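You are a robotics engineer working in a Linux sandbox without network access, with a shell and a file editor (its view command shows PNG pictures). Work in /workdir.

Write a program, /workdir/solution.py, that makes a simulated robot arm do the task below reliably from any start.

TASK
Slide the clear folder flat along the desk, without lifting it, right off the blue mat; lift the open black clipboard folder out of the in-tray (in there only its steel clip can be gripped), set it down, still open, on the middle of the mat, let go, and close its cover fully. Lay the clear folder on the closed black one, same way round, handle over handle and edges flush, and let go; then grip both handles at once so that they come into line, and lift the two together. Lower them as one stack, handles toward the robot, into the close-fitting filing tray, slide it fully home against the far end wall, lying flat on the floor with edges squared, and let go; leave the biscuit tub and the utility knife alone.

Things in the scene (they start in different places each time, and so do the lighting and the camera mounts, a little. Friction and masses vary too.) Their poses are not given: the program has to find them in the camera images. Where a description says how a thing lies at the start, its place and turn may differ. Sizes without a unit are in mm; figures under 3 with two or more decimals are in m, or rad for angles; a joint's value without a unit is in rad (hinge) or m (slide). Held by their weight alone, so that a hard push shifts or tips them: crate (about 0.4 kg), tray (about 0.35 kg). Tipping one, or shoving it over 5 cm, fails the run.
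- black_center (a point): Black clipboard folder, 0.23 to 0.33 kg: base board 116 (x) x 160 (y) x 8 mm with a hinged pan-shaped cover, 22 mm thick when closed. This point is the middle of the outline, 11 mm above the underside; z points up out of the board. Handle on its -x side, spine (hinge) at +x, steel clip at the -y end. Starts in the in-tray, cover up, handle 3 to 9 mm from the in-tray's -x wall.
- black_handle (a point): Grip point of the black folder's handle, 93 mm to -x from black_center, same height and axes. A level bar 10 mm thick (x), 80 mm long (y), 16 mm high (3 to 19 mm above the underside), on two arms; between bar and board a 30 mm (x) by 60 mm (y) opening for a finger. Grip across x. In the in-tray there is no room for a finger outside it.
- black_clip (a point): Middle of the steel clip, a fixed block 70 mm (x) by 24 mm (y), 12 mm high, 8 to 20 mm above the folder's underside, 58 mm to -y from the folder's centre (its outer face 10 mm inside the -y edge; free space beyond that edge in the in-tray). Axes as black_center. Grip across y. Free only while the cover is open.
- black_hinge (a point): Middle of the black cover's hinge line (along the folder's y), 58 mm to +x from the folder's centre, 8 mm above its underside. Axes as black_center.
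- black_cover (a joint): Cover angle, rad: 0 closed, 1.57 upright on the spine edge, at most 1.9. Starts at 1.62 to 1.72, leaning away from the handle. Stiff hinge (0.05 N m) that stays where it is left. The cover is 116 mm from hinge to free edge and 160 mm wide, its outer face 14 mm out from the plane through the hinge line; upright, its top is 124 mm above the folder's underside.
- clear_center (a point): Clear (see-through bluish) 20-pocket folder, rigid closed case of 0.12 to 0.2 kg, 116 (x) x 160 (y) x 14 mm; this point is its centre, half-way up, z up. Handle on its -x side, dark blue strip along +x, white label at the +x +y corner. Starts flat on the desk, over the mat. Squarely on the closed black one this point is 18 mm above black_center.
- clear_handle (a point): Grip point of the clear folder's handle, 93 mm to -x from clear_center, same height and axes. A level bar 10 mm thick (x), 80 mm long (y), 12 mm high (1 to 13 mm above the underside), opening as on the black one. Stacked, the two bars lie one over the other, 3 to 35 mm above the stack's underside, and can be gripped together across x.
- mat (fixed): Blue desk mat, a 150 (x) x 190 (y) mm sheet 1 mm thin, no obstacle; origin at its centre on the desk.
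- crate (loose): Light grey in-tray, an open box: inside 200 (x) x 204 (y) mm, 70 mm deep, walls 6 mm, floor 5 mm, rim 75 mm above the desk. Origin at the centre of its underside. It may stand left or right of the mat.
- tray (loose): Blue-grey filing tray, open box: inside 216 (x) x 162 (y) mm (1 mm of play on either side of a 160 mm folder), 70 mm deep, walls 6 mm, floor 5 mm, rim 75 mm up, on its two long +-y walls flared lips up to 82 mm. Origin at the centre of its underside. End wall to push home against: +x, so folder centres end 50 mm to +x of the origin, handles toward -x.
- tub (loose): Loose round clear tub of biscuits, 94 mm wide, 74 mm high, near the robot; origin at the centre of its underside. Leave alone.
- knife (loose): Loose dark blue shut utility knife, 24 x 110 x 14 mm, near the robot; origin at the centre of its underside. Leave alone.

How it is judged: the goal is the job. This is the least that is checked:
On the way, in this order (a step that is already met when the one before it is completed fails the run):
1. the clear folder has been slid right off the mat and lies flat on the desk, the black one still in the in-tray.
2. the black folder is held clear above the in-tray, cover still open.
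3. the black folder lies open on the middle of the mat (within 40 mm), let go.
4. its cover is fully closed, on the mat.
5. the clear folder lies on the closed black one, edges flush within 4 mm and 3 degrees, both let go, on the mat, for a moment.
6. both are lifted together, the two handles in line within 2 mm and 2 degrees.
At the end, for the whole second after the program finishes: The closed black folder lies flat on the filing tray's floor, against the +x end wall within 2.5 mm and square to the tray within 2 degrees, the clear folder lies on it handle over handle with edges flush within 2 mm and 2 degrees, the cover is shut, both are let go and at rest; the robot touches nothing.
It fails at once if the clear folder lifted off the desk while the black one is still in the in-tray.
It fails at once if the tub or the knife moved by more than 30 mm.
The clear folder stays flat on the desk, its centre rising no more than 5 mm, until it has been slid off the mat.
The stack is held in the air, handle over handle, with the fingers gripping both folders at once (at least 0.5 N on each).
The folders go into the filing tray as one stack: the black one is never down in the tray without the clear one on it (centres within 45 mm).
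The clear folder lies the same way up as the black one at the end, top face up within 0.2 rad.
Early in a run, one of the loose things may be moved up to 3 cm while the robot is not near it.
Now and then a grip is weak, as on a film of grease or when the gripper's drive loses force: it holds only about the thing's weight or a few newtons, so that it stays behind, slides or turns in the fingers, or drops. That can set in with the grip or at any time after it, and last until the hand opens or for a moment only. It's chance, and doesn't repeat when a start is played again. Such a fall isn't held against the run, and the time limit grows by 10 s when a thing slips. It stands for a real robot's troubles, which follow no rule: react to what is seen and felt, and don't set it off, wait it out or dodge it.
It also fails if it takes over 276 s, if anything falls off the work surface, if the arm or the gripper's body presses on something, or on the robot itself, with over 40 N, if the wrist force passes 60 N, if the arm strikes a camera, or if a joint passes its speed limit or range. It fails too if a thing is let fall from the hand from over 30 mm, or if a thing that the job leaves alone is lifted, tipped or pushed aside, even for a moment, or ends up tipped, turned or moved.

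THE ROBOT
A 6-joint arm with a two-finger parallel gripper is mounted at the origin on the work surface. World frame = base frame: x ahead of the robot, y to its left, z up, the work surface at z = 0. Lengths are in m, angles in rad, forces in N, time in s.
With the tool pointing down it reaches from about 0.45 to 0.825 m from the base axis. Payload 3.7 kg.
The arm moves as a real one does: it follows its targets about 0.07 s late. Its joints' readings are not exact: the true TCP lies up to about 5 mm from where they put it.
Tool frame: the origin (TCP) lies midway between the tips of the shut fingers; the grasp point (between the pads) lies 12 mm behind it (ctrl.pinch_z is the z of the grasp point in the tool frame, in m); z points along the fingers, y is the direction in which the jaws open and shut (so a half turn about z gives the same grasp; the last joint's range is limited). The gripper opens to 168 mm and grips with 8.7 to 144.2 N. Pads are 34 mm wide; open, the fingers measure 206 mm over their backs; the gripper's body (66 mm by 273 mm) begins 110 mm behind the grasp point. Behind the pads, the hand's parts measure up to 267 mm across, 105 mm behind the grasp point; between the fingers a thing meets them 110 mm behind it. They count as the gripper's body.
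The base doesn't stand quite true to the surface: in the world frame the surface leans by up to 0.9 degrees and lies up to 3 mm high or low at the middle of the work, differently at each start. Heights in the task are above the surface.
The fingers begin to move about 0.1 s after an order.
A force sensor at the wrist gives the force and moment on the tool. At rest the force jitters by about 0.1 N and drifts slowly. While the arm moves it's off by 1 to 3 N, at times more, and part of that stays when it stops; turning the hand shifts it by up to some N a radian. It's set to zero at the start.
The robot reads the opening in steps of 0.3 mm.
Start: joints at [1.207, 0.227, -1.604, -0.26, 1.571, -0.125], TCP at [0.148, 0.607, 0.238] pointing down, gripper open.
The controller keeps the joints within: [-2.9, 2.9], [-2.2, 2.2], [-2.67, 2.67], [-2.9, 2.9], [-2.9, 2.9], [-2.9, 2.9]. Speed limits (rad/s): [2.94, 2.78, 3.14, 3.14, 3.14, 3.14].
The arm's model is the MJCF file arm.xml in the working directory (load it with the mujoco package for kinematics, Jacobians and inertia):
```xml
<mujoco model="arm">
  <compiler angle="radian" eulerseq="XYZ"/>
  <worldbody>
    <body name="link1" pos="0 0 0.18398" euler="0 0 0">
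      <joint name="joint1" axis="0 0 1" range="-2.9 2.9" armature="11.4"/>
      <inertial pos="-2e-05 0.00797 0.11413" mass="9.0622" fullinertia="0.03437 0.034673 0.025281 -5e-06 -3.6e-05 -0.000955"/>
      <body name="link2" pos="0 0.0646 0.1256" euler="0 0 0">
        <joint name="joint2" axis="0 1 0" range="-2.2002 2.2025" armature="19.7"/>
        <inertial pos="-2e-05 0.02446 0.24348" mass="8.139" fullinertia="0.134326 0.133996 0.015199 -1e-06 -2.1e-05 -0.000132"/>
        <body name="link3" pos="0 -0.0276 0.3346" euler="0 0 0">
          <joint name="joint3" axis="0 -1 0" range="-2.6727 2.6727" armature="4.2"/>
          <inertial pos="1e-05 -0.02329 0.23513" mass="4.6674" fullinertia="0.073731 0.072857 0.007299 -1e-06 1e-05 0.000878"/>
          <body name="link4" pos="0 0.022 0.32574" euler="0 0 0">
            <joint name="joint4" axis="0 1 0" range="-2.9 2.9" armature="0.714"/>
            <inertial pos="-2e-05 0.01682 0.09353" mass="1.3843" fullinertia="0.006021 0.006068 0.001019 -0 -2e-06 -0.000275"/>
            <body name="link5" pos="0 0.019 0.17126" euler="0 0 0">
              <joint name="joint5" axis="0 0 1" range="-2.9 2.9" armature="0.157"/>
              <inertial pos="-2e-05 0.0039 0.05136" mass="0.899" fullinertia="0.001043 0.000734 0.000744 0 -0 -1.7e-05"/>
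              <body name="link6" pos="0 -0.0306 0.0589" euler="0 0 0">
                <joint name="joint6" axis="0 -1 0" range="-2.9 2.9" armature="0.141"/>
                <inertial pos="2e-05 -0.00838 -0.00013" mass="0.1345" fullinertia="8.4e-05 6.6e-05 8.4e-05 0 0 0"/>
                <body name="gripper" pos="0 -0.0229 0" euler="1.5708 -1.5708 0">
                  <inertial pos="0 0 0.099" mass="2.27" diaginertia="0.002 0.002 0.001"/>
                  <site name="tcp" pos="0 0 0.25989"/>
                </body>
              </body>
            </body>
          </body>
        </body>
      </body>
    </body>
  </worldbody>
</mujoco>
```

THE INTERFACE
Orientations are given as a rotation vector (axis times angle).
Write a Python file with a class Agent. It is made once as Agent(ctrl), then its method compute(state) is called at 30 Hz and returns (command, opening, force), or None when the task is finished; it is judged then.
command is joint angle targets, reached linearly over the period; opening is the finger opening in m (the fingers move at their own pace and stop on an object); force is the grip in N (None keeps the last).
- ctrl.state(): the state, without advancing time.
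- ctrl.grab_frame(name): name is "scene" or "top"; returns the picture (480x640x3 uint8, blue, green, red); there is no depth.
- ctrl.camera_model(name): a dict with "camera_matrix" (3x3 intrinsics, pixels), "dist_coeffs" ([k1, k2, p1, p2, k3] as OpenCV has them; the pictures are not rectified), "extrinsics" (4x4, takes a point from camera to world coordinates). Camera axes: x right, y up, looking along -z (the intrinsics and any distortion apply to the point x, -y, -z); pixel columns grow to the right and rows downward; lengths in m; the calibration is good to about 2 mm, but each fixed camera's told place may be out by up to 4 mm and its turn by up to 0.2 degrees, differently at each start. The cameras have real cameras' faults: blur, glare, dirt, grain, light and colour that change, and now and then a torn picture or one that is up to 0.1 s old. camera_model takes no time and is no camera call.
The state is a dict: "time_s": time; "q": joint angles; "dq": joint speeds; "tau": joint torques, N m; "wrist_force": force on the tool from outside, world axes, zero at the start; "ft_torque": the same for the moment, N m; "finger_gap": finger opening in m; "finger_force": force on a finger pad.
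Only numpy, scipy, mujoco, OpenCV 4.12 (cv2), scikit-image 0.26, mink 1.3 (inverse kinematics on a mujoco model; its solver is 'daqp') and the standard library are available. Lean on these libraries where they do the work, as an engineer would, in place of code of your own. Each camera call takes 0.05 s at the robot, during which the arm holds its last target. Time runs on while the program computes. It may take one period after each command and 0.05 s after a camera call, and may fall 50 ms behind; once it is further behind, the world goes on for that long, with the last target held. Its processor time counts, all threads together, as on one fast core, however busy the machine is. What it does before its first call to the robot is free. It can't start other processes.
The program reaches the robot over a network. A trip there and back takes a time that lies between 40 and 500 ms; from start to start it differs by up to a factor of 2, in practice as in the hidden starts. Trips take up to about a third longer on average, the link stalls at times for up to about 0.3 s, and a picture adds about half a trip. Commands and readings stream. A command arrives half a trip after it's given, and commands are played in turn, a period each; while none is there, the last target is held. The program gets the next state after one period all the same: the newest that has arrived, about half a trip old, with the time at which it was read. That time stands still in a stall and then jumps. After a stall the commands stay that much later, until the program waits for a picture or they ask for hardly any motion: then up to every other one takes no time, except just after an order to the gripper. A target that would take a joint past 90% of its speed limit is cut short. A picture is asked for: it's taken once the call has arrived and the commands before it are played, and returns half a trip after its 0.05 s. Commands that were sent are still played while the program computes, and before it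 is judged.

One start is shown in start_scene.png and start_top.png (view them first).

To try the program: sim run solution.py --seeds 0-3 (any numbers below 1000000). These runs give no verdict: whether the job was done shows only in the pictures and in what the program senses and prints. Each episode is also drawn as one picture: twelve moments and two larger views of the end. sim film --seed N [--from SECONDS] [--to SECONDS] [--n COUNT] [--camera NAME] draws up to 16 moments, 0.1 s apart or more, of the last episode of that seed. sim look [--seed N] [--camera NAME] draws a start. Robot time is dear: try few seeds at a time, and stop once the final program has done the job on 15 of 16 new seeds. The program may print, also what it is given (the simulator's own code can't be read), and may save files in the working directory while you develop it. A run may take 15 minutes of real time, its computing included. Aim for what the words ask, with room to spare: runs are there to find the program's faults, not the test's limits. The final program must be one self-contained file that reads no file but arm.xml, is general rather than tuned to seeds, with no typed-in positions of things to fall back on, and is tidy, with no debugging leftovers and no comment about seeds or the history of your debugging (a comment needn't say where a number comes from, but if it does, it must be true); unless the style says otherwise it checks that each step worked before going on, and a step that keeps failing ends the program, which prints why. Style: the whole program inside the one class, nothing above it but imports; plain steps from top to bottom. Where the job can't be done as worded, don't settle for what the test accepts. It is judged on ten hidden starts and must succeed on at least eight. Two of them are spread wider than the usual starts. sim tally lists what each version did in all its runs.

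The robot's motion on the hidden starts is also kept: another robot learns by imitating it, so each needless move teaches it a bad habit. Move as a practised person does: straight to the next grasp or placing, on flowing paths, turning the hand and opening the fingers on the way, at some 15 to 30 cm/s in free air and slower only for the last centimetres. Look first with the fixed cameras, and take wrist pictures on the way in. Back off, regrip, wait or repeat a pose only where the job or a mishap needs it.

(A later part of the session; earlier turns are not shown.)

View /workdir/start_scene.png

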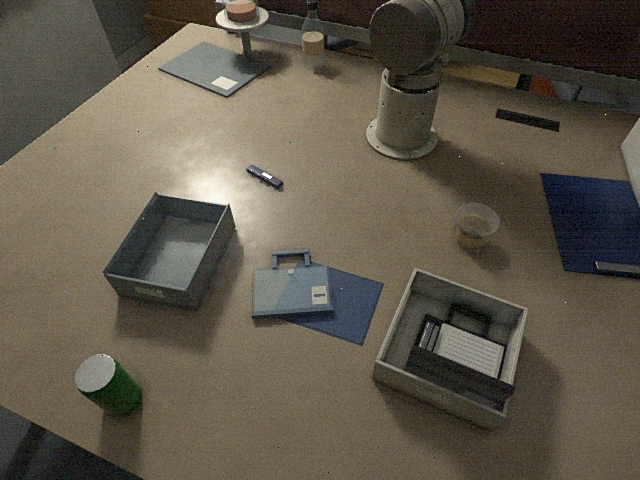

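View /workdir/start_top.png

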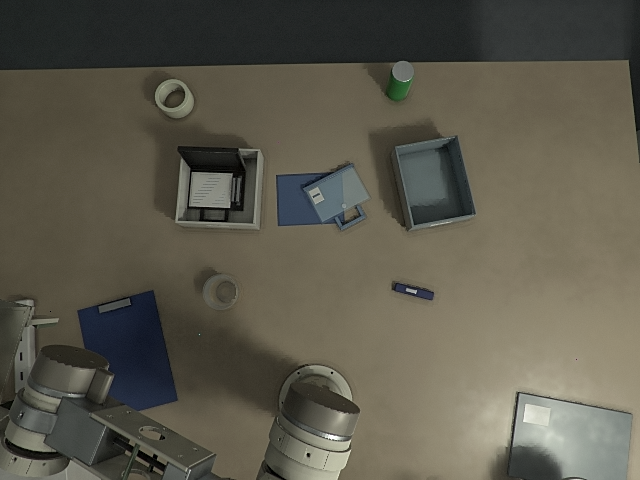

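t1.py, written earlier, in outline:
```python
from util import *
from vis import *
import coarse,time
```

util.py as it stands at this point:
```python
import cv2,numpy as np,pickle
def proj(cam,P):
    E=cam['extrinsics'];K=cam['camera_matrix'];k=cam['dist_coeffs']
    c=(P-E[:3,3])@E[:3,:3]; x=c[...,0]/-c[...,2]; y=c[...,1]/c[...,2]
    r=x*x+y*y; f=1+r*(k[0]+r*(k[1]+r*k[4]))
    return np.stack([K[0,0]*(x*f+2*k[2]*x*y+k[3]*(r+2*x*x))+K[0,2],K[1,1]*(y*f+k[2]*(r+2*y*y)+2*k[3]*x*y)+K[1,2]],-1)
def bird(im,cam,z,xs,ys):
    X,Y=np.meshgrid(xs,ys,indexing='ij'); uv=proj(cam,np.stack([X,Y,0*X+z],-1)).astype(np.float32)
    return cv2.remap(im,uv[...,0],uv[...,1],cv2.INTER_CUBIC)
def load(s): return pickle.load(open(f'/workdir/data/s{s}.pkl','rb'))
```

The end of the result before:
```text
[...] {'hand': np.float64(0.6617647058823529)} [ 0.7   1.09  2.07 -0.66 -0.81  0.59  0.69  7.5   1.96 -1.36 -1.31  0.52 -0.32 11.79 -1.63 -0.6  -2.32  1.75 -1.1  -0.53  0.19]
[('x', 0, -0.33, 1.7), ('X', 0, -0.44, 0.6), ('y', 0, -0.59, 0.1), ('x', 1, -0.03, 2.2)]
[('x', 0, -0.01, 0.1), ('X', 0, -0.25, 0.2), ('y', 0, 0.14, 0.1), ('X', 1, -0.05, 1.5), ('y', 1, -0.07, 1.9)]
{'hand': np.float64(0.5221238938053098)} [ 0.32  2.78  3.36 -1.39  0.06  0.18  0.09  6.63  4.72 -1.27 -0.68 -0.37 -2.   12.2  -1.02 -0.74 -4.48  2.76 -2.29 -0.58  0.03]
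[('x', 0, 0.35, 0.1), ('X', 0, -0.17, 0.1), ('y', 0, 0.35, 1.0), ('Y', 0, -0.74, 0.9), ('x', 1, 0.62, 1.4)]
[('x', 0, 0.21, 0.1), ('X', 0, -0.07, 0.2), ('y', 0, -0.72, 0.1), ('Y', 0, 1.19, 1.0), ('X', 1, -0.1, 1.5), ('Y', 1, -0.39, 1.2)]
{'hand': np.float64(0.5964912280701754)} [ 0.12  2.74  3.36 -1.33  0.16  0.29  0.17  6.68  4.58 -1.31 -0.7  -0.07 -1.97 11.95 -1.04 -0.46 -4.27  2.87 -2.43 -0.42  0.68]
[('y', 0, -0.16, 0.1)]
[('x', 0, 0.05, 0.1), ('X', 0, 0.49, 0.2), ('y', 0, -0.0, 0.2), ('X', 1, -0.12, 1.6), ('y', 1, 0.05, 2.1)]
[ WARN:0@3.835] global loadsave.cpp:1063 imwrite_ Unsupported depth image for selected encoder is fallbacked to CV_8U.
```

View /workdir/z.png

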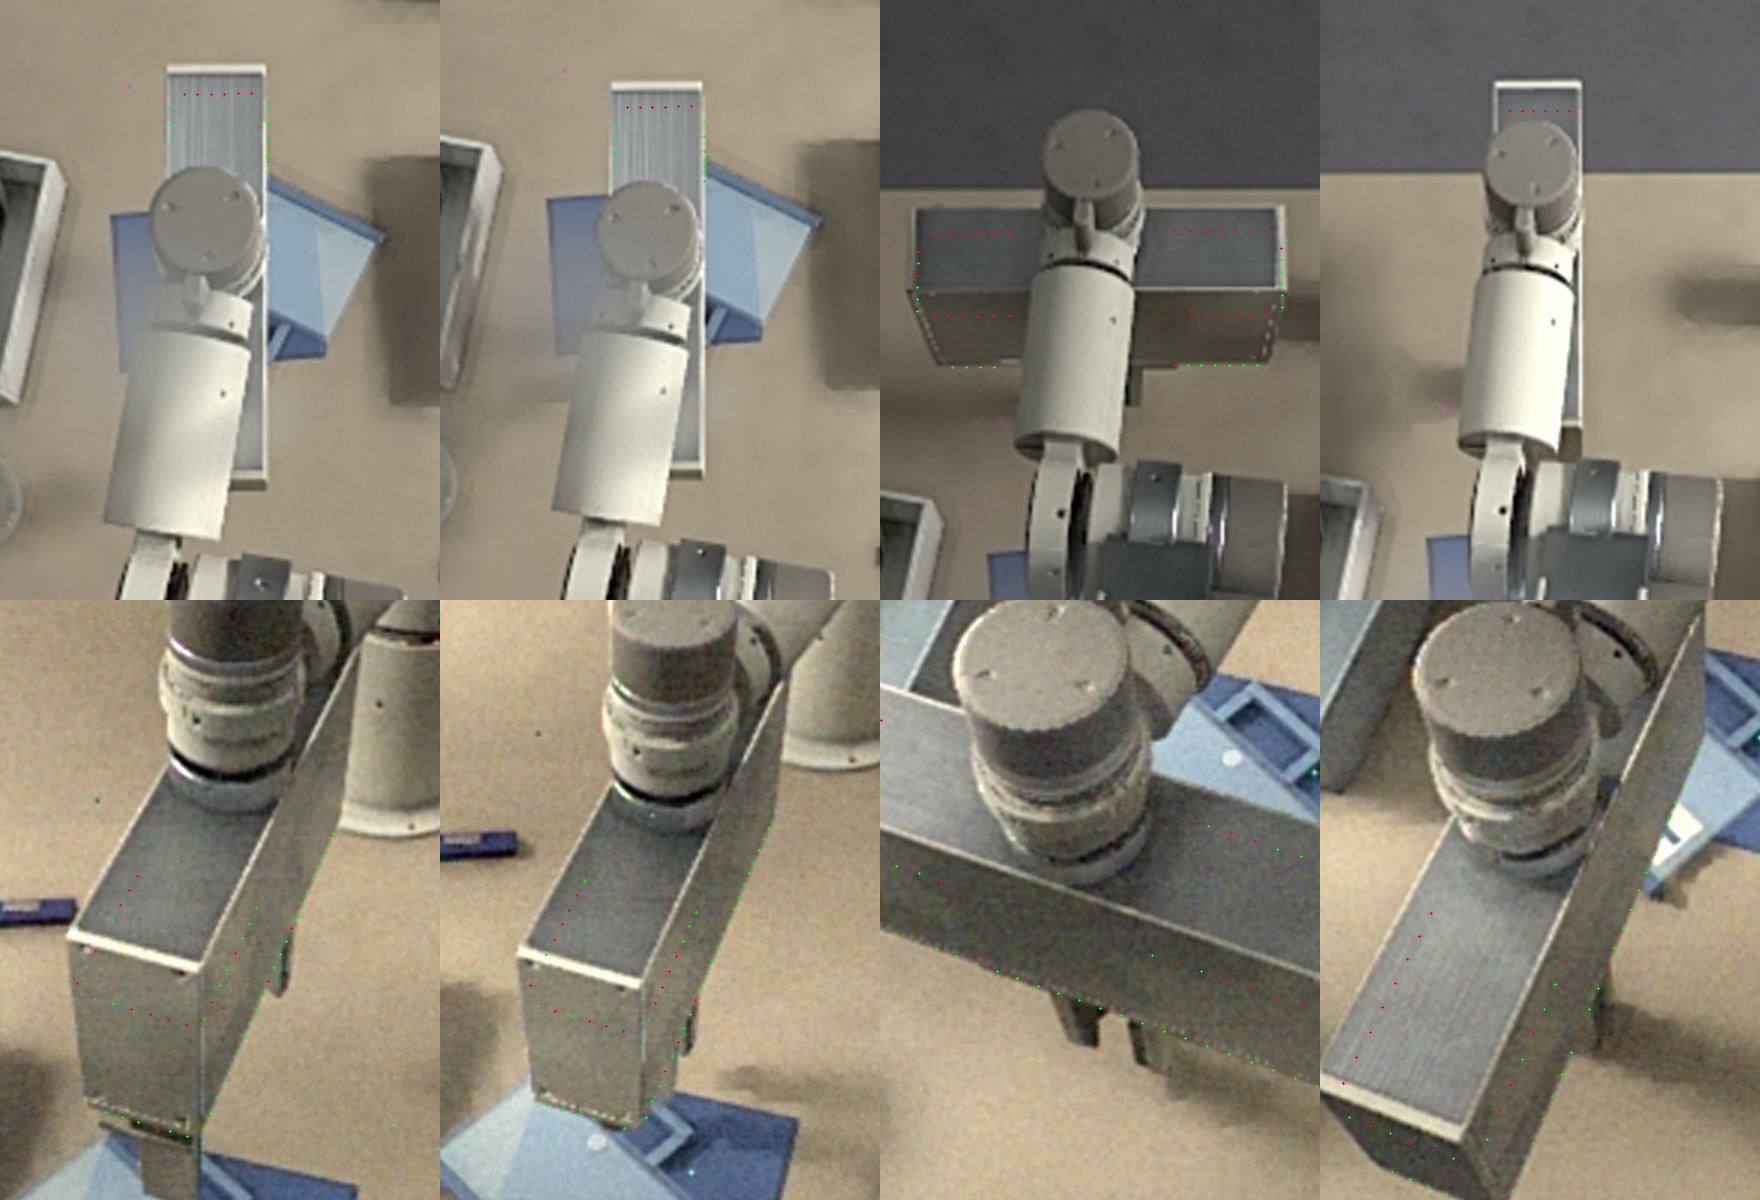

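```bash
cd /workdir; cat > t3.py <<'E'
from t1 import *
D=pickle.load(open('data/probe.pkl','rb'))
def go(edges,H,show=False):
  Vision.EDGES['hand']=edges; Vision.SOLIDS['hand']=[(-33,33,-136.5,136.5,122,H),(-20,20,-35,35,0,122),(-42,42,-42,42,H,345)]
  v=Vision(D['cams']); d=load(0); v.prepare([d['fr'][n][0] for n in v.CAMERAS],d['st']['q'])
  R[0]['mat']=(.54,.017,.05)
  for n in v.THINGS:
    x,y,a=R[0][n]; v.expect(n,[x,y,.005*(n=='black'),0,0,a],[.01,.01,1e-4,1e-4,1e-4,.05])
  v.fit(v.THINGS); out=[];qs=[];av=[]
  for p in D['pics'][:4]:
    v.prepare([p['fr'][n] for n in v.CAMERAS],p['st']['q'])
    qs.append(v.fit(['hand'])['hand'])
    g=v.dbg
    if show: print(v.x[:21]*1000)
    for gi in (0,1):
        if not show: break
        print([('xXyY'[int(t)%4],int(t)//4,round(float(np.median(g['res'][m])),2),round(float(np.median(g['b'][m])),1)) for t in np.unique(g['tag']) if (m:=(g['tag']==t)&(g['group']==gi)&g['seen']).any()])
        av.append((v.view('hand',gi,H,np.arange(50,-50,-.4),np.arange(150,-150,-.4))**2*1.3).clip(0,255).astype(np.uint8))
  v.prepare([D['pics'][4]['fr'][n] for n in v.CAMERAS],D['pics'][4]['st']['q'])
  print(H,np.array(qs),v.x[:21]*1000,'tip z',(np.linalg.inv(v.desk(v.x))@v.hand(v.x,v.q))[2,3]*1000)
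  if show: cv2.imwrite('z.png',np.vstack([np.hstack(av[i:i+2]) for i in (0,2,4,6)]))
if __name__=='__main__':
  for H in range(236,256,2): go([(-33,33,-136.5,136.5,H,0),(-33,33,-136.5,136.5,122,0)],H)
  go([(-33,33,-136.5,136.5,246,0),(-33,33,-136.5,136.5,122,0)],246,True)
E
python t3.py
```

View /workdir/z.png

```text
236 [0.74 0.72 0.73 0.88] [ 0.67  4.36  3.46 -0.55  0.05 -0.32  0.44  7.43  4.61  0.27 -1.11 -0.16 -2.01 11.03  0.72 -1.41 -4.66  4.26 -0.59  0.66 -0.07] tip z 7.9635246915095195
238 [0.78 0.78 0.58 0.73] [ 0.22  4.59  1.54 -1.62 -0.26  0.15  1.32  5.41  4.32  0.4  -0.56  0.03 -0.29 11.34  0.58 -0.94 -3.83  2.93 -0.43  0.25 -0.05] tip z 4.895806655535669
240 [0.76 0.84 0.55 0.7 ] [ 0.23  4.62  1.37 -1.3  -0.36  0.04  1.41  5.37  3.77  0.16 -0.66  0.13 -0.11 11.16  0.64 -1.09 -2.92  2.59 -0.42  0.15  0.18] tip z 3.8850691408501836
242 [0.79 0.72 0.61 0.87] [-0.13  1.59  2.85 -1.78  0.34  0.08  0.04  8.04  3.53  0.51 -0.63  0.16 -0.98 11.01  0.4  -0.53 -6.48  3.55 -2.1   0.64 -0.75] tip z 8.234347070868791
244 [0.71 0.74 0.62 0.63] [-0.13  0.52  5.03 -1.94  0.7   0.01  0.17  8.41  5.16 -1.49 -1.64  0.63 -3.11 10.92 -2.16 -0.75 -6.56  3.   -3.23  1.68  1.65] tip z 9.895110289877644
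246 [0.81 0.81 0.64 0.63] [-0.31 -0.06  5.59 -2.3   0.87  0.16  0.01  7.71  5.9  -2.89 -1.65  0.49 -3.68 11.56 -3.73 -0.59 -6.03  1.95 -5.07  0.71  1.29] tip z 9.666270029895276
248 [0.79 0.93 0.54 0.64] [-0.13 -0.03  4.8  -2.28  0.48  0.35  0.13  7.06  5.42 -3.04 -1.44  0.33 -2.86 12.05 -4.04 -0.5  -5.06  1.38 -4.73 -0.13  1.02] tip z 7.700358947389681
250 [0.84 0.93 0.61 0.79] [-0.03 -0.33  3.1  -2.66 -0.04  0.63  0.41  6.3   4.35 -2.56 -1.02  0.3  -1.16 12.38 -3.87 -0.25 -4.47  0.91 -4.92 -0.43  0.69] tip z 5.404241808716435
252 [0.93 0.86 0.68 0.8 ] [ 0.13 -0.95  2.66 -3.31 -0.24  0.83  1.47  5.86  4.49 -2.76 -1.89  1.01 -0.82 11.94 -4.93 -0.47 -4.15  0.68 -3.62  0.38  1.79] tip z 4.200677633302763
254 [0.84 0.84 0.71 0.8 ] [ 0.21 -0.66  2.26 -3.11 -0.53  0.96  1.66  5.13  4.18 -3.4  -1.79  0.97 -0.56 12.3  -5.26 -0.4  -2.72 -0.05 -2.86 -0.56  1.89] tip z 2.274391433876673
[ 0.39  1.14  4.61 -0.1   0.08  0.2  -0.46  9.78  3.51 -0.95 -1.28  0.06 -2.66 11.7  -1.26 -0.74 -5.13  4.11 -2.81  0.83  0.48]
[('x', 0, 0.08, 1.9), ('X', 0, 0.04, 1.1), ('y', 0, -0.15, 2.4), ('x', 1, 0.46, 2.4)]
[('x', 0, -0.33, 2.2), ('X', 0, 1.24, 1.9), ('y', 0, 0.41, 2.9), ('X', 1, -0.06, 1.5), ('y', 1, -0.25, 1.6)]
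[ 0.44  1.05  4.7   0.07  0.2   0.05 -0.48 10.03  3.39 -0.82 -1.55  0.1  -2.63 11.46 -1.27 -0.95 -4.98  3.93 -3.16  1.    0.72]
[('x', 0, -0.49, 1.4), ('X', 0, -0.35, 0.5), ('y', 0, 0.16, 2.3), ('x', 1, -0.22, 2.2)]
[('x', 0, 0.05, 2.1), ('X', 0, 0.82, 2.1), ('y', 0, 0.17, 2.9), ('X', 1, -0.1, 1.4), ('y', 1, -0.01, 1.2)]
[ 0.14 -0.33  5.47 -2.69  0.63  0.03 -0.15  7.53  6.03 -2.9  -1.6  -0.06 -3.69 12.11 -3.63 -0.98 -6.65  1.78 -4.75  0.37  0.76]
[('x', 0, 1.34, 0.6), ('X', 0, -0.49, 1.6), ('y', 0, 0.03, 1.6), ('Y', 0, 0.04, 0.7), ('x', 1, 0.55, 1.4)]
[('x', 0, 0.38, 1.4), ('X', 0, -0.58, 2.4), ('y', 0, -1.0, 3.4), ('Y', 0, 0.16, 0.8), ('X', 1, -1.15, 0.9), ('Y', 1, -0.15, 1.3)]
[-0.31 -0.06  5.59 -2.3   0.87  0.16  0.01  7.71  5.9  -2.89 -1.65  0.49 -3.68 11.56 -3.73 -0.59 -6.03  1.95 -5.07  0.71  1.29]
[('x', 0, -0.29, 2.8), ('X', 0, -0.51, 1.7), ('y', 0, 0.36, 3.6)]
[('x', 0, 0.16, 1.3), ('X', 0, 1.01, 2.2), ('y', 0, -1.32, 3.7), ('X', 1, -0.16, 1.5), ('y', 1, -0.99, 2.2)]
246 [0.81 0.81 0.64 0.63] [-0.31 -0.06  5.59 -2.3   0.87  0.16  0.01  7.71  5.9  -2.89 -1.65  0.49 -3.68 11.56 -3.73 -0.59 -6.03  1.95 -5.07  0.71  1.29] tip z 9.666270029895276
```

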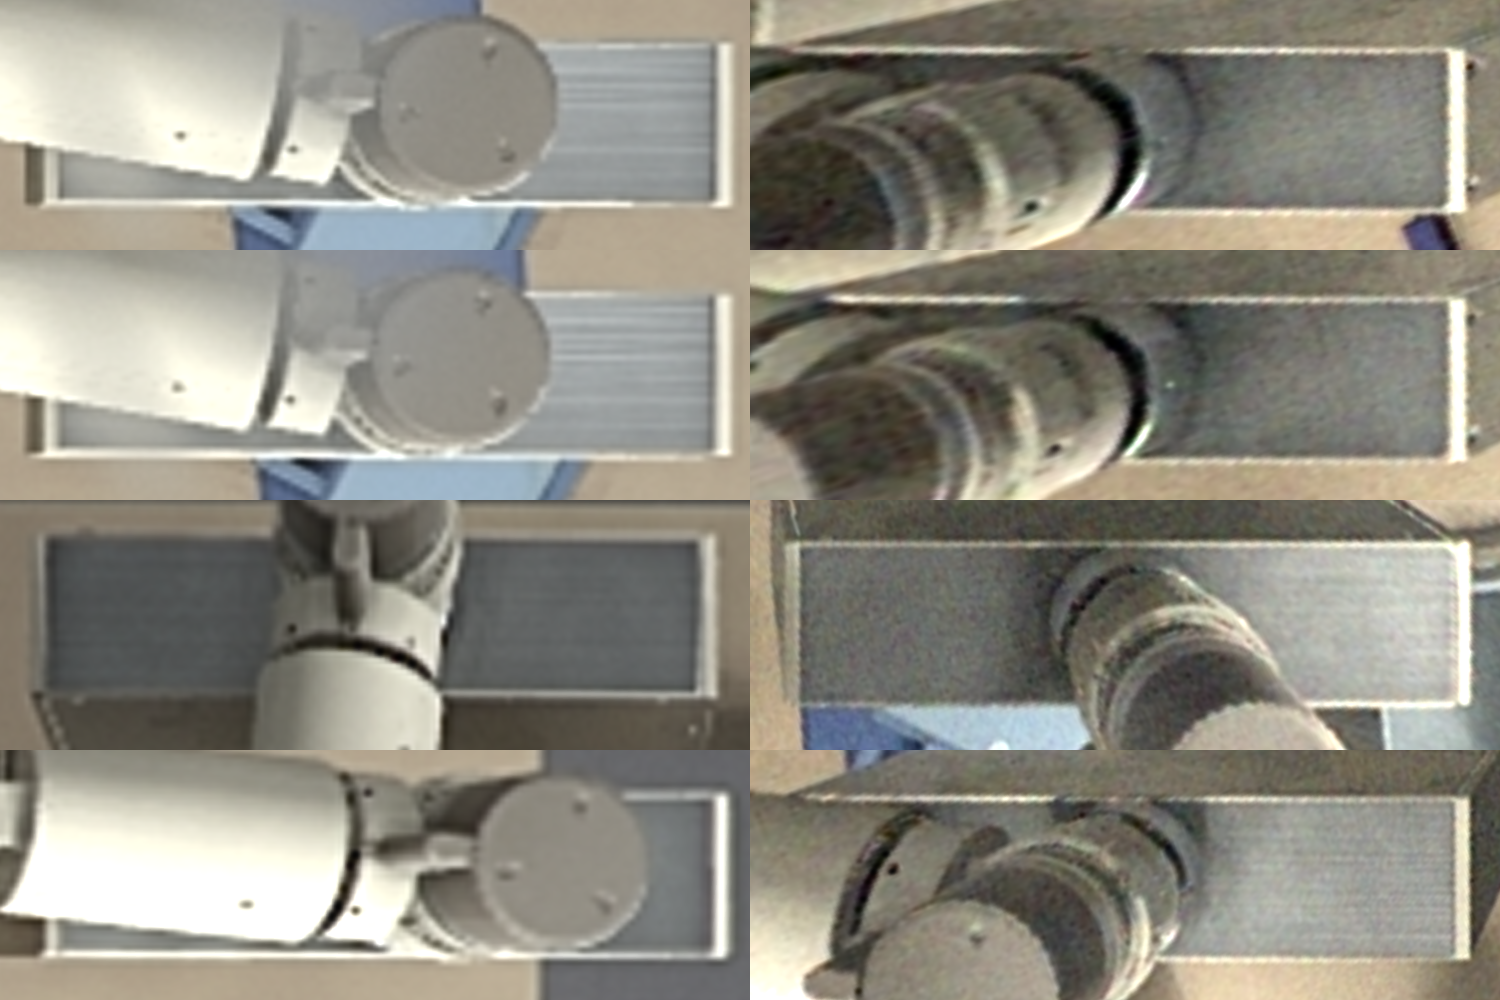

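```bash
cd /workdir; cat > t4.py <<'E'
from t3 import *
def E(H,B=122): return [(-30.5,30.5,-130.5,130.5,H,-1),(-33,33,-136.5,136.5,H,1,"yY"),(-33,33,-136.5,136.5,B,0)]
for B in (119,122,125):
  for H in range(244,258,2): go(E(H,B),H)
go(E(252),252,True)
E
python t4.py
```

```text
244 [0.66 0.62 0.6  0.57] [ 0.44  6.51  3.55 -0.99 -0.37  0.42  1.54  5.63  6.55  0.04 -0.54  0.44 -2.33 11.22  0.14 -0.35 -4.14  5.24 -1.78  0.07  1.03] tip z 8.524040032717902
246 [0.97 0.93 0.91 0.87] [-0.43  4.88  7.54  0.38  0.93  0.33  0.81  9.4   7.99 -1.23 -1.83  0.96 -5.87 10.77 -2.21 -0.45 -5.49  6.07 -3.96  2.87  2.83] tip z 13.505012101447496
248 [0.96 0.95 0.91 0.93] [-0.36  4.92  7.05  0.21  0.62  0.55  0.93  8.56  7.7  -1.82 -1.59  0.88 -5.57 11.21 -2.36 -0.22 -4.61  5.29 -2.98  1.88  2.64] tip z 11.902025670177084
250 [0.91 0.93 0.91 0.87] [-0.21  4.53  5.57 -0.31  0.24  0.71  0.86  7.72  6.68 -1.66 -1.06  0.63 -4.32 11.68 -1.84  0.01 -4.32  4.85 -2.58  0.75  2.43] tip z 10.233290828761522
252 [0.87 0.92 0.84 0.88] [ 0.05  4.42  4.47 -0.49 -0.22  0.83  0.75  6.89  5.86 -1.74 -0.55  0.34 -3.28 12.21 -1.63  0.18 -3.58  4.33 -2.13 -0.46  2.24] tip z 8.321382523534462
254 [0.92 0.96 0.73 0.88] [ 0.23  4.23  3.04 -0.67 -0.7   1.03  0.69  6.12  4.72 -1.52 -0.    0.14 -1.83 12.65 -1.25  0.46 -2.81  3.87 -2.34 -1.34  1.97] tip z 6.204196423433209
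256 [0.93 0.93 0.74 0.85] [ 0.24  4.23  2.32 -0.77 -0.93  1.15  0.68  5.34  4.23 -1.82  0.35 -0.02 -1.13 13.04 -1.33  0.62 -1.99  3.08 -1.74 -1.91  1.36] tip z 4.349755605248715
244 [0.65 0.63 0.62 0.61] [ 0.11  6.21  2.73 -1.52  0.32  0.04  1.41  5.5   6.01  0.97 -0.75  0.41 -1.56 10.52  1.28 -0.69 -4.79  5.04 -1.83  1.27  0.88] tip z 8.395276015787987
246 [0.8  0.97 0.8  0.85] [-0.29  4.34  6.32 -0.12  1.35 -0.09  0.22  9.17  7.36 -0.23 -1.83  0.23 -4.66 10.94 -1.41 -1.1  -6.31  5.99 -5.39  3.59  2.05] tip z 13.372509030328258
248 [0.96 0.95 0.88 0.88] [-0.41  4.48  5.76 -0.02  1.06  0.17  0.72  8.7   6.75 -0.41 -1.78  0.79 -4.05 10.62 -1.5  -0.66 -5.04  5.77 -4.22  3.3   2.81] tip z 11.417459539909167
250 [0.96 0.96 0.92 0.96] [-0.33  4.68  5.64 -0.02  0.79  0.35  0.93  7.88  6.75 -1.27 -1.71  0.84 -4.08 10.94 -2.02 -0.48 -3.85  4.85 -3.22  2.43  2.78] tip z 9.759896638723449
252 [0.95 0.93 0.92 0.96] [-0.22  4.55  4.94 -0.41  0.48  0.54  0.94  6.94  6.36 -1.82 -1.35  0.62 -3.69 11.51 -1.99 -0.28 -3.28  4.01 -2.2   1.16  2.65] tip z 8.298627013804204
254 [0.89 0.93 0.93 0.94] [-0.01  4.33  3.66 -0.72  0.03  0.68  0.84  6.15  5.4  -1.74 -0.79  0.38 -2.52 11.97 -1.58 -0.05 -2.78  3.55 -1.65 -0.03  2.49] tip z 6.487415356681821
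256 [0.91 0.91 0.83 0.96] [ 0.2   4.37  2.74 -0.73 -0.41  0.83  0.78  5.38  4.63 -1.93 -0.33  0.14 -1.63 12.46 -1.41  0.15 -1.84  3.   -0.97 -1.11  2.26] tip z 4.508771025349717
244 [0.6  0.63 0.53 0.55] [-0.23  7.03  3.62 -0.84  1.12 -0.37  1.11  5.88  6.57  0.92 -1.17  0.2  -2.42 10.18  1.52 -1.21 -4.46  4.63 -0.68  2.29  0.21] tip z 8.574385852576857
246 [0.7  0.75 0.76 0.81] [ 0.33  4.77  6.01 -0.07  1.56 -0.67 -0.55  8.97  7.36  0.3  -1.83 -0.92 -4.51 11.49 -0.41 -2.05 -6.75  5.47 -4.24  3.27  0.49] tip z 13.243852266537761
248 [0.89 0.97 0.81 0.87] [-0.27  4.4   5.74 -0.16  1.35 -0.08  0.47  8.47  7.01 -0.49 -2.03  0.38 -4.12 10.84 -1.63 -1.14 -5.16  5.31 -5.11  3.62  3.09] tip z 11.521341298896552
250 [0.96 0.97 0.85 0.94] [-0.44  4.16  4.57 -0.39  1.27  0.04  0.73  7.89  6.09 -0.24 -1.9   0.7  -2.93 10.55 -1.42 -0.86 -4.39  5.02 -4.67  3.65  2.97] tip z 9.557009299535268
252 [0.97 0.95 0.91 0.96] [-0.38  4.28  3.94 -0.35  0.95  0.22  0.92  7.25  5.54 -0.5  -1.71  0.81 -2.31 10.68 -1.46 -0.62 -3.3   4.55 -3.55  2.97  2.87] tip z 7.609679910872427
254 [0.96 0.95 0.93 0.97] [-0.25  4.28  3.53 -0.61  0.64  0.43  0.98  6.31  5.35 -1.27 -1.46  0.62 -2.18 11.27 -1.66 -0.45 -2.48  3.61 -2.49  1.74  2.69] tip z 6.127418726626789
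256 [0.92 0.96 0.94 0.96] [-0.06  4.22  2.84 -0.94  0.31  0.51  0.91  5.39  4.96 -1.77 -1.06  0.35 -1.77 11.79 -1.57 -0.33 -1.94  2.74 -1.32  0.36  2.72] tip z 4.635936719507359
[ 0.31  4.16  3.79 -0.75  0.1   0.24  0.73  7.12  5.38 -0.53 -1.12  0.09 -2.44 11.59 -0.72 -0.85 -4.31  4.52 -2.48  0.87  0.55]
[('x', 0, 0.19, 2.8), ('X', 0, 0.18, 0.8), ('y', 0, -0.22, 2.3), ('y', 1, -0.09, 1.4), ('x', 2, 0.52, 2.4)]
[('x', 0, -0.27, 2.2), ('X', 0, 0.07, 2.4), ('y', 0, 0.3, 2.9), ('y', 1, -0.06, 3.0), ('X', 2, -0.06, 1.5), ('y', 2, 0.79, 1.8)]
[ 0.12  4.42  4.27 -0.43  0.39  0.04  0.68  7.28  5.65 -0.71 -1.31  0.04 -2.83 11.43 -0.88 -1.11 -3.98  4.07 -2.6   1.14  0.81]
[('x', 0, -0.24, 1.2), ('X', 0, 0.13, 0.4), ('y', 0, 0.09, 2.3), ('y', 1, 0.04, 1.6), ('x', 2, -0.14, 2.1)]
[('x', 0, -0.05, 2.1), ('X', 0, -0.03, 2.1), ('y', 0, 0.28, 2.8), ('y', 1, 0.03, 2.9), ('X', 2, -0.11, 1.3), ('y', 2, 0.28, 1.9)]
[-0.3   4.44  4.74 -0.43  0.49  0.58  0.9   7.    6.02 -1.65 -1.26  0.68 -3.46 11.41 -1.66 -0.15 -3.29  4.16 -2.54  1.07  2.62]
[('x', 0, 0.0, 1.3), ('X', 0, 0.45, 1.6), ('y', 0, 0.15, 1.9), ('Y', 0, -0.19, 1.9), ('y', 1, 0.13, 1.6), ('Y', 1, 1.12, 0.6), ('x', 2, 0.06, 1.4)]
[('x', 0, -0.23, 1.3), ('X', 0, -0.24, 1.1), ('y', 0, -0.73, 1.6), ('Y', 0, -0.03, 1.9), ('y', 1, 0.4, 3.3), ('Y', 1, 0.0, 0.9), ('X', 2, 0.21, 1.5), ('Y', 2, -0.03, 1.2)]
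[-0.22  4.55  4.94 -0.41  0.48  0.54  0.94  6.94  6.36 -1.82 -1.35  0.62 -3.69 11.51 -1.99 -0.28 -3.28  4.01 -2.2   1.16  2.65]
[('x', 0, -0.0, 1.9), ('X', 0, 0.27, 2.1), ('y', 0, -0.08, 3.7), ('y', 1, 0.11, 3.5)]
[('x', 0, -0.47, 1.2), ('X', 0, -0.0, 1.0), ('y', 0, -0.13, 1.7), ('y', 1, -0.07, 3.7), ('X', 2, -0.01, 1.7), ('y', 2, 0.6, 2.1)]
252 [0.95 0.93 0.92 0.96] [-0.22  4.55  4.94 -0.41  0.48  0.54  0.94  6.94  6.36 -1.82 -1.35  0.62 -3.69 11.51 -1.99 -0.28 -3.28  4.01 -2.2   1.16  2.65] tip z 8.298627013804204
```

```bash
cd /workdir; cat > t4.py <<'E'
from t3 import *
def E(H,B=122): return [(-30.5,30.5,-130.5,130.5,H,-1),(-33,33,-136.5,136.5,H,1,"yY"),(-33,33,-136.5,136.5,B,0)]
for H in (258,260,262):
  for B in (122,126,130,134): go(E(H,B),H)
go(E(260,130),260,True)
E
python t4.py
```

```text
258 [0.95 0.93 0.78 0.96] [ 0.27  4.33  1.63 -0.83 -0.8   1.    0.78  4.66  3.73 -1.88  0.15  0.03 -0.54 12.79 -1.11  0.43 -1.04  2.4  -0.63 -1.75  1.8 ] tip z 2.5023276291067247
258 [0.91 0.97 0.93 0.97] [ 0.1   4.17  1.94 -1.05  0.09  0.51  0.86  4.64  4.3  -1.86 -0.82  0.18 -0.89 12.02 -1.44 -0.31 -1.12  2.16 -0.64 -0.3   2.73] tip z 2.7387112656835972
258 [0.97 0.96 0.91 0.97] [-0.3   3.7   0.79 -1.14  0.82  0.26  1.03  4.99  3.41 -0.38 -1.47  0.58  0.63 10.95 -0.98 -0.65 -1.11  2.7  -2.63  2.38  2.77] tip z 2.017071617812223
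258 [0.93 0.97 0.77 0.96] [-0.42  3.79  0.88 -1.06  1.53 -0.2   1.    5.17  3.69  0.04 -2.15  0.67  0.61 10.24 -0.99 -1.24 -1.16  2.58 -2.36  3.91  3.47] tip z 1.9479030076632853
260 [0.89 0.92 0.79 0.81] [ 0.09  4.37  1.07 -0.91 -0.87  1.12  0.86  3.96  3.35 -2.21  0.39  0.04 -0.01 12.96 -1.23  0.63 -0.18  1.61  0.25 -2.02  0.98] tip z 0.7198772817751355
260 [0.88 0.93 0.86 0.97] [ 0.27  4.16  0.95 -1.09 -0.38  0.7   0.8   3.91  3.44 -1.97 -0.31 -0.01  0.08 12.5  -1.23 -0.05 -0.25  1.71  0.13 -1.24  2.38] tip z 0.7648987939647914
260 [0.99 0.95 0.94 0.97] [-0.12  3.55  0.07 -1.52  0.51  0.37  0.94  4.06  3.04 -0.88 -1.09  0.26  1.06 11.56 -0.95 -0.55 -0.63  1.87 -1.5   0.93  2.65] tip z 0.5721388381293089
260 [0.93 0.96 0.82 0.97] [-0.37  3.82  0.38 -1.14  1.31 -0.07  1.11  4.39  3.37 -0.45 -1.98  0.65  1.05 10.5  -1.25 -1.09 -0.18  1.82 -1.5   3.28  3.2 ] tip z 0.15809484396032666
262 [0.84 0.89 0.76 0.78] [-0.04  4.09 -0.   -1.26 -0.88  1.13  0.88  3.24  2.65 -2.09  0.62  0.01  1.05 12.99 -1.08  0.73  0.34  0.95  0.53 -2.18  0.44] tip z -1.0824413472363232
262 [0.93 0.91 0.87 0.94] [ 0.29  4.22  0.07 -1.12 -0.69  0.87  0.81  3.22  2.75 -2.06  0.11 -0.16  0.93 12.88 -1.06  0.19  0.58  1.03  0.83 -1.86  1.71] tip z -1.1652293091925143
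262 [0.95 0.93 0.92 0.97] [ 0.12  3.68 -0.42 -1.57  0.13  0.44  0.84  3.23  2.72 -1.4  -0.69 -0.03  1.45 12.1  -1.04 -0.45  0.2   1.05 -0.29 -0.42  2.58] tip z -1.1278258087421784
262 [0.93 0.96 0.89 0.97] [-0.24  3.26 -1.43 -1.68  0.84  0.2   1.03  3.54  1.97 -0.1  -1.37  0.35  2.75 11.09 -0.63 -0.79  0.21  1.48 -2.01  2.27  2.67] tip z -1.7521550299960158
[ 0.31  3.98  0.47 -1.37  0.24  0.09  0.9   4.16  3.47 -0.77 -1.08 -0.09  0.73 11.69 -0.82 -1.05 -0.96  1.47 -0.64  0.52  0.84]
[('x', 0, 0.13, 2.6), ('X', 0, 0.24, 0.8), ('y', 0, -0.12, 2.4), ('y', 1, -0.0, 1.4), ('x', 2, 0.44, 2.5)]
[('x', 0, -0.1, 2.4), ('X', 0, 0.0, 2.5), ('y', 0, 0.16, 2.9), ('y', 1, -0.17, 3.0), ('X', 2, -0.04, 1.5), ('y', 2, 0.25, 1.8)]
[ 0.12  3.95  0.46 -1.28  0.5  -0.1   0.81  4.21  3.4  -0.68 -1.18 -0.2   0.87 11.56 -0.82 -1.32 -0.82  1.53 -0.7   0.79  1.09]
[('x', 0, -0.29, 1.2), ('X', 0, 0.2, 0.4), ('y', 0, 0.09, 2.3), ('y', 1, 0.05, 1.6), ('x', 2, -0.22, 2.2)]
[('x', 0, -0.01, 2.2), ('X', 0, -0.01, 2.2), ('y', 0, 0.15, 2.7), ('y', 1, -0.09, 2.8), ('X', 2, -0.08, 1.5), ('y', 2, -0.06, 1.9)]
[-0.23  3.47  0.06 -1.6   0.55  0.44  0.95  4.02  3.12 -0.9  -1.04  0.29  1.1  11.61 -1.11 -0.43 -0.67  1.89 -1.54  0.8   2.5 ]
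[('x', 0, -0.15, 1.3), ('X', 0, 0.56, 1.6), ('y', 0, 0.07, 1.9), ('Y', 0, -0.15, 1.9), ('y', 1, 0.19, 1.6), ('Y', 1, 1.12, 0.6), ('x', 2, 0.24, 1.4)]
[('x', 0, -0.27, 1.3), ('X', 0, -0.05, 1.1), ('y', 0, -0.6, 1.7), ('Y', 0, 0.0, 1.9), ('y', 1, 0.51, 3.3), ('Y', 1, 0.01, 0.8), ('X', 2, -0.1, 1.5), ('Y', 2, -0.01, 1.2)]
[-0.12  3.55  0.07 -1.52  0.51  0.37  0.94  4.06  3.04 -0.88 -1.09  0.26  1.06 11.56 -0.95 -0.55 -0.63  1.87 -1.5   0.93  2.65]
[('x', 0, 0.04, 1.9), ('X', 0, 0.25, 2.0), ('y', 0, -0.12, 3.7), ('y', 1, 0.06, 3.5)]
[('x', 0, -0.46, 1.2), ('X', 0, -0.0, 1.0), ('y', 0, 0.01, 1.7), ('y', 1, 0.07, 3.7), ('X', 2, -0.03, 1.7), ('y', 2, 0.24, 2.1)]
260 [0.99 0.95 0.94 0.97] [-0.12  3.55  0.07 -1.52  0.51  0.37  0.94  4.06  3.04 -0.88 -1.09  0.26  1.06 11.56 -0.95 -0.55 -0.63  1.87 -1.5   0.93  2.65] tip z 0.5721388381293089
```

```bash
cd /workdir; python - <<'E'
from util import *
out=[]
for s in range(24):
    d=load(s)
    for n in ('top','scene'):
        a,b=[cv2.GaussianBlur(cv2.cvtColor(f,cv2.COLOR_BGR2GRAY).astype(np.float32),(0,0),1) for f in d['fr'][n]]
        b*=a.mean()/b.mean(); df=np.abs(a-b); k=(df>15).sum()
        if k>30:
            r=np.where((df>15).sum(1)>2)[0]; print(s,n,k,r[[0,-1]] if len(r) else '')
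            out.append(np.hstack([*d['fr'][n],cv2.cvtColor((df*5).clip(0,255).astype(np.uint8),cv2.COLOR_GRAY2BGR)]))
if out: cv2.imwrite('z.png',np.vstack(out[:3]))
E
```

View /workdir/z.png

```text
0 scene 85440 [  3 479]
2 top 642 [284 311]
6 top 5564 [ 68 241]
8 top 99538 [ 81 479]
8 scene 1817 [357 413]
9 top 18306 [  0 479]
10 top 15749 [163 466]
11 top 31364 [ 96 473]
12 top 56487 [  0 479]
14 top 144913 [  0 479]
14 scene 129775 [ 10 461]
15 top 6321 [285 479]
16 top 1678 [417 479]
18 scene 9071 [ 39 231]
20 top 216528 [  0 470]
23 top 2598 [202 261]
```

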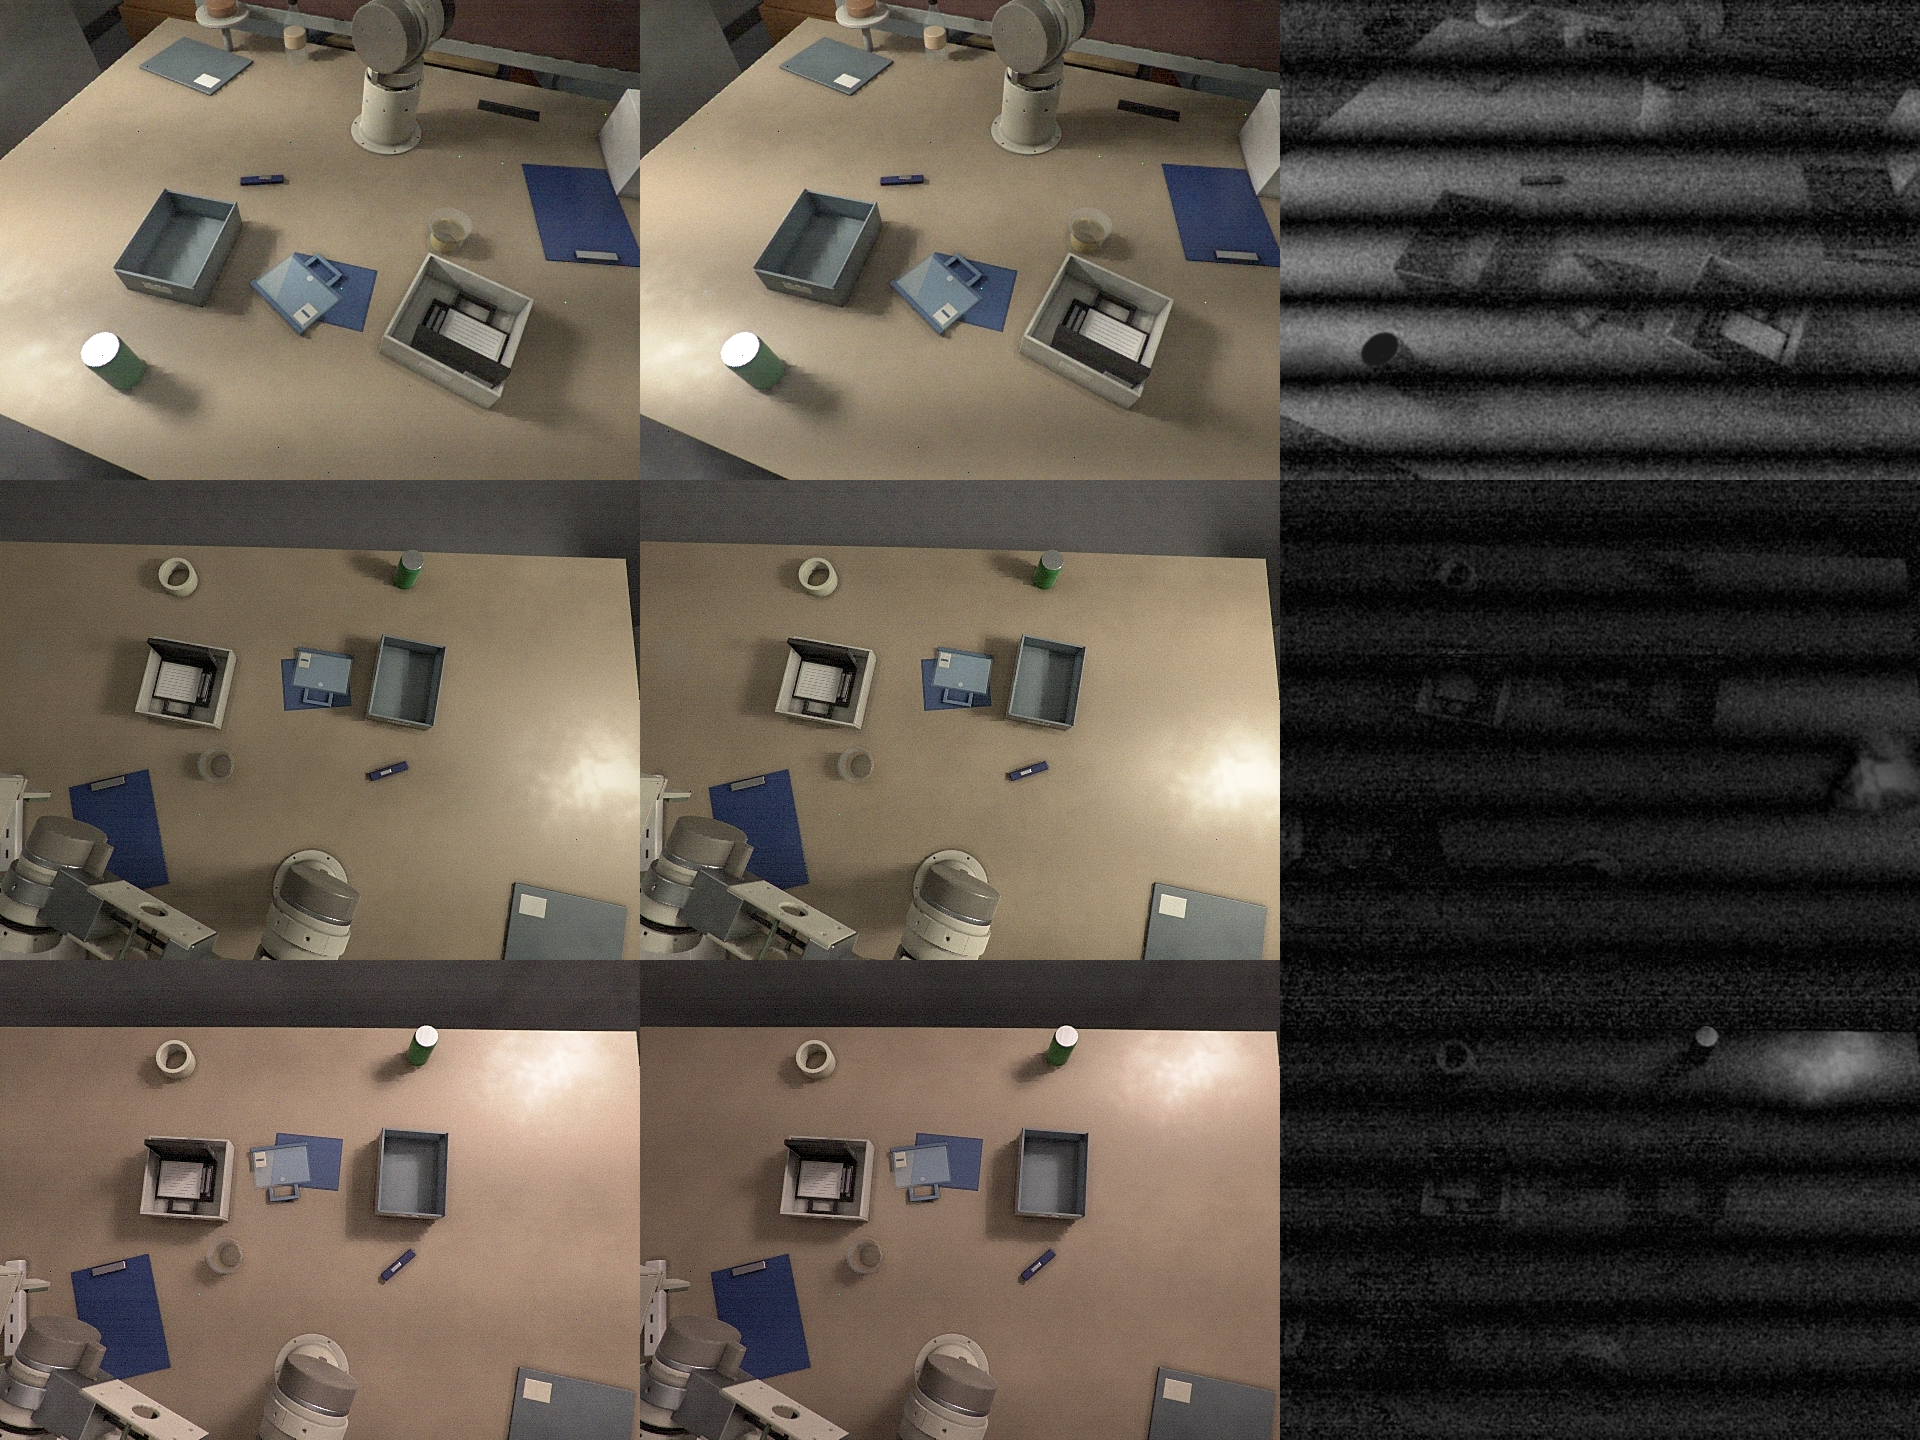

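```bash
cd /workdir; python - <<'E'
from util import *
for s in range(24):
    d=load(s)
    for n in ('top','scene'):
        a,b=[cv2.Sobel(cv2.GaussianBlur(np.log(5+cv2.cvtColor(f,cv2.COLOR_BGR2GRAY).astype(np.float32)),(0,0),1.2),-1,1,0) for f in d['fr'][n]]
        sc=np.array([cv2.blur(((np.roll(a,k,1)*b)[:,30:-30].sum(1))[:,None],(1,5))[:,0] for k in range(-25,26)])
        best=sc.argmax(0)-25; m=(best!=0)&(sc.max(0)>2*sc[25])&(sc.max(0)>1)
        if m.sum()>4: print(s,n,np.where(m)[0][[0,-1]],m.sum(),np.median(best[m]))
d=load(16); cv2.imwrite('z.png',np.hstack(d['fr']['top']))
E
```

View /workdir/z.png

```text
6 top [53 62] 6 -24.5
```

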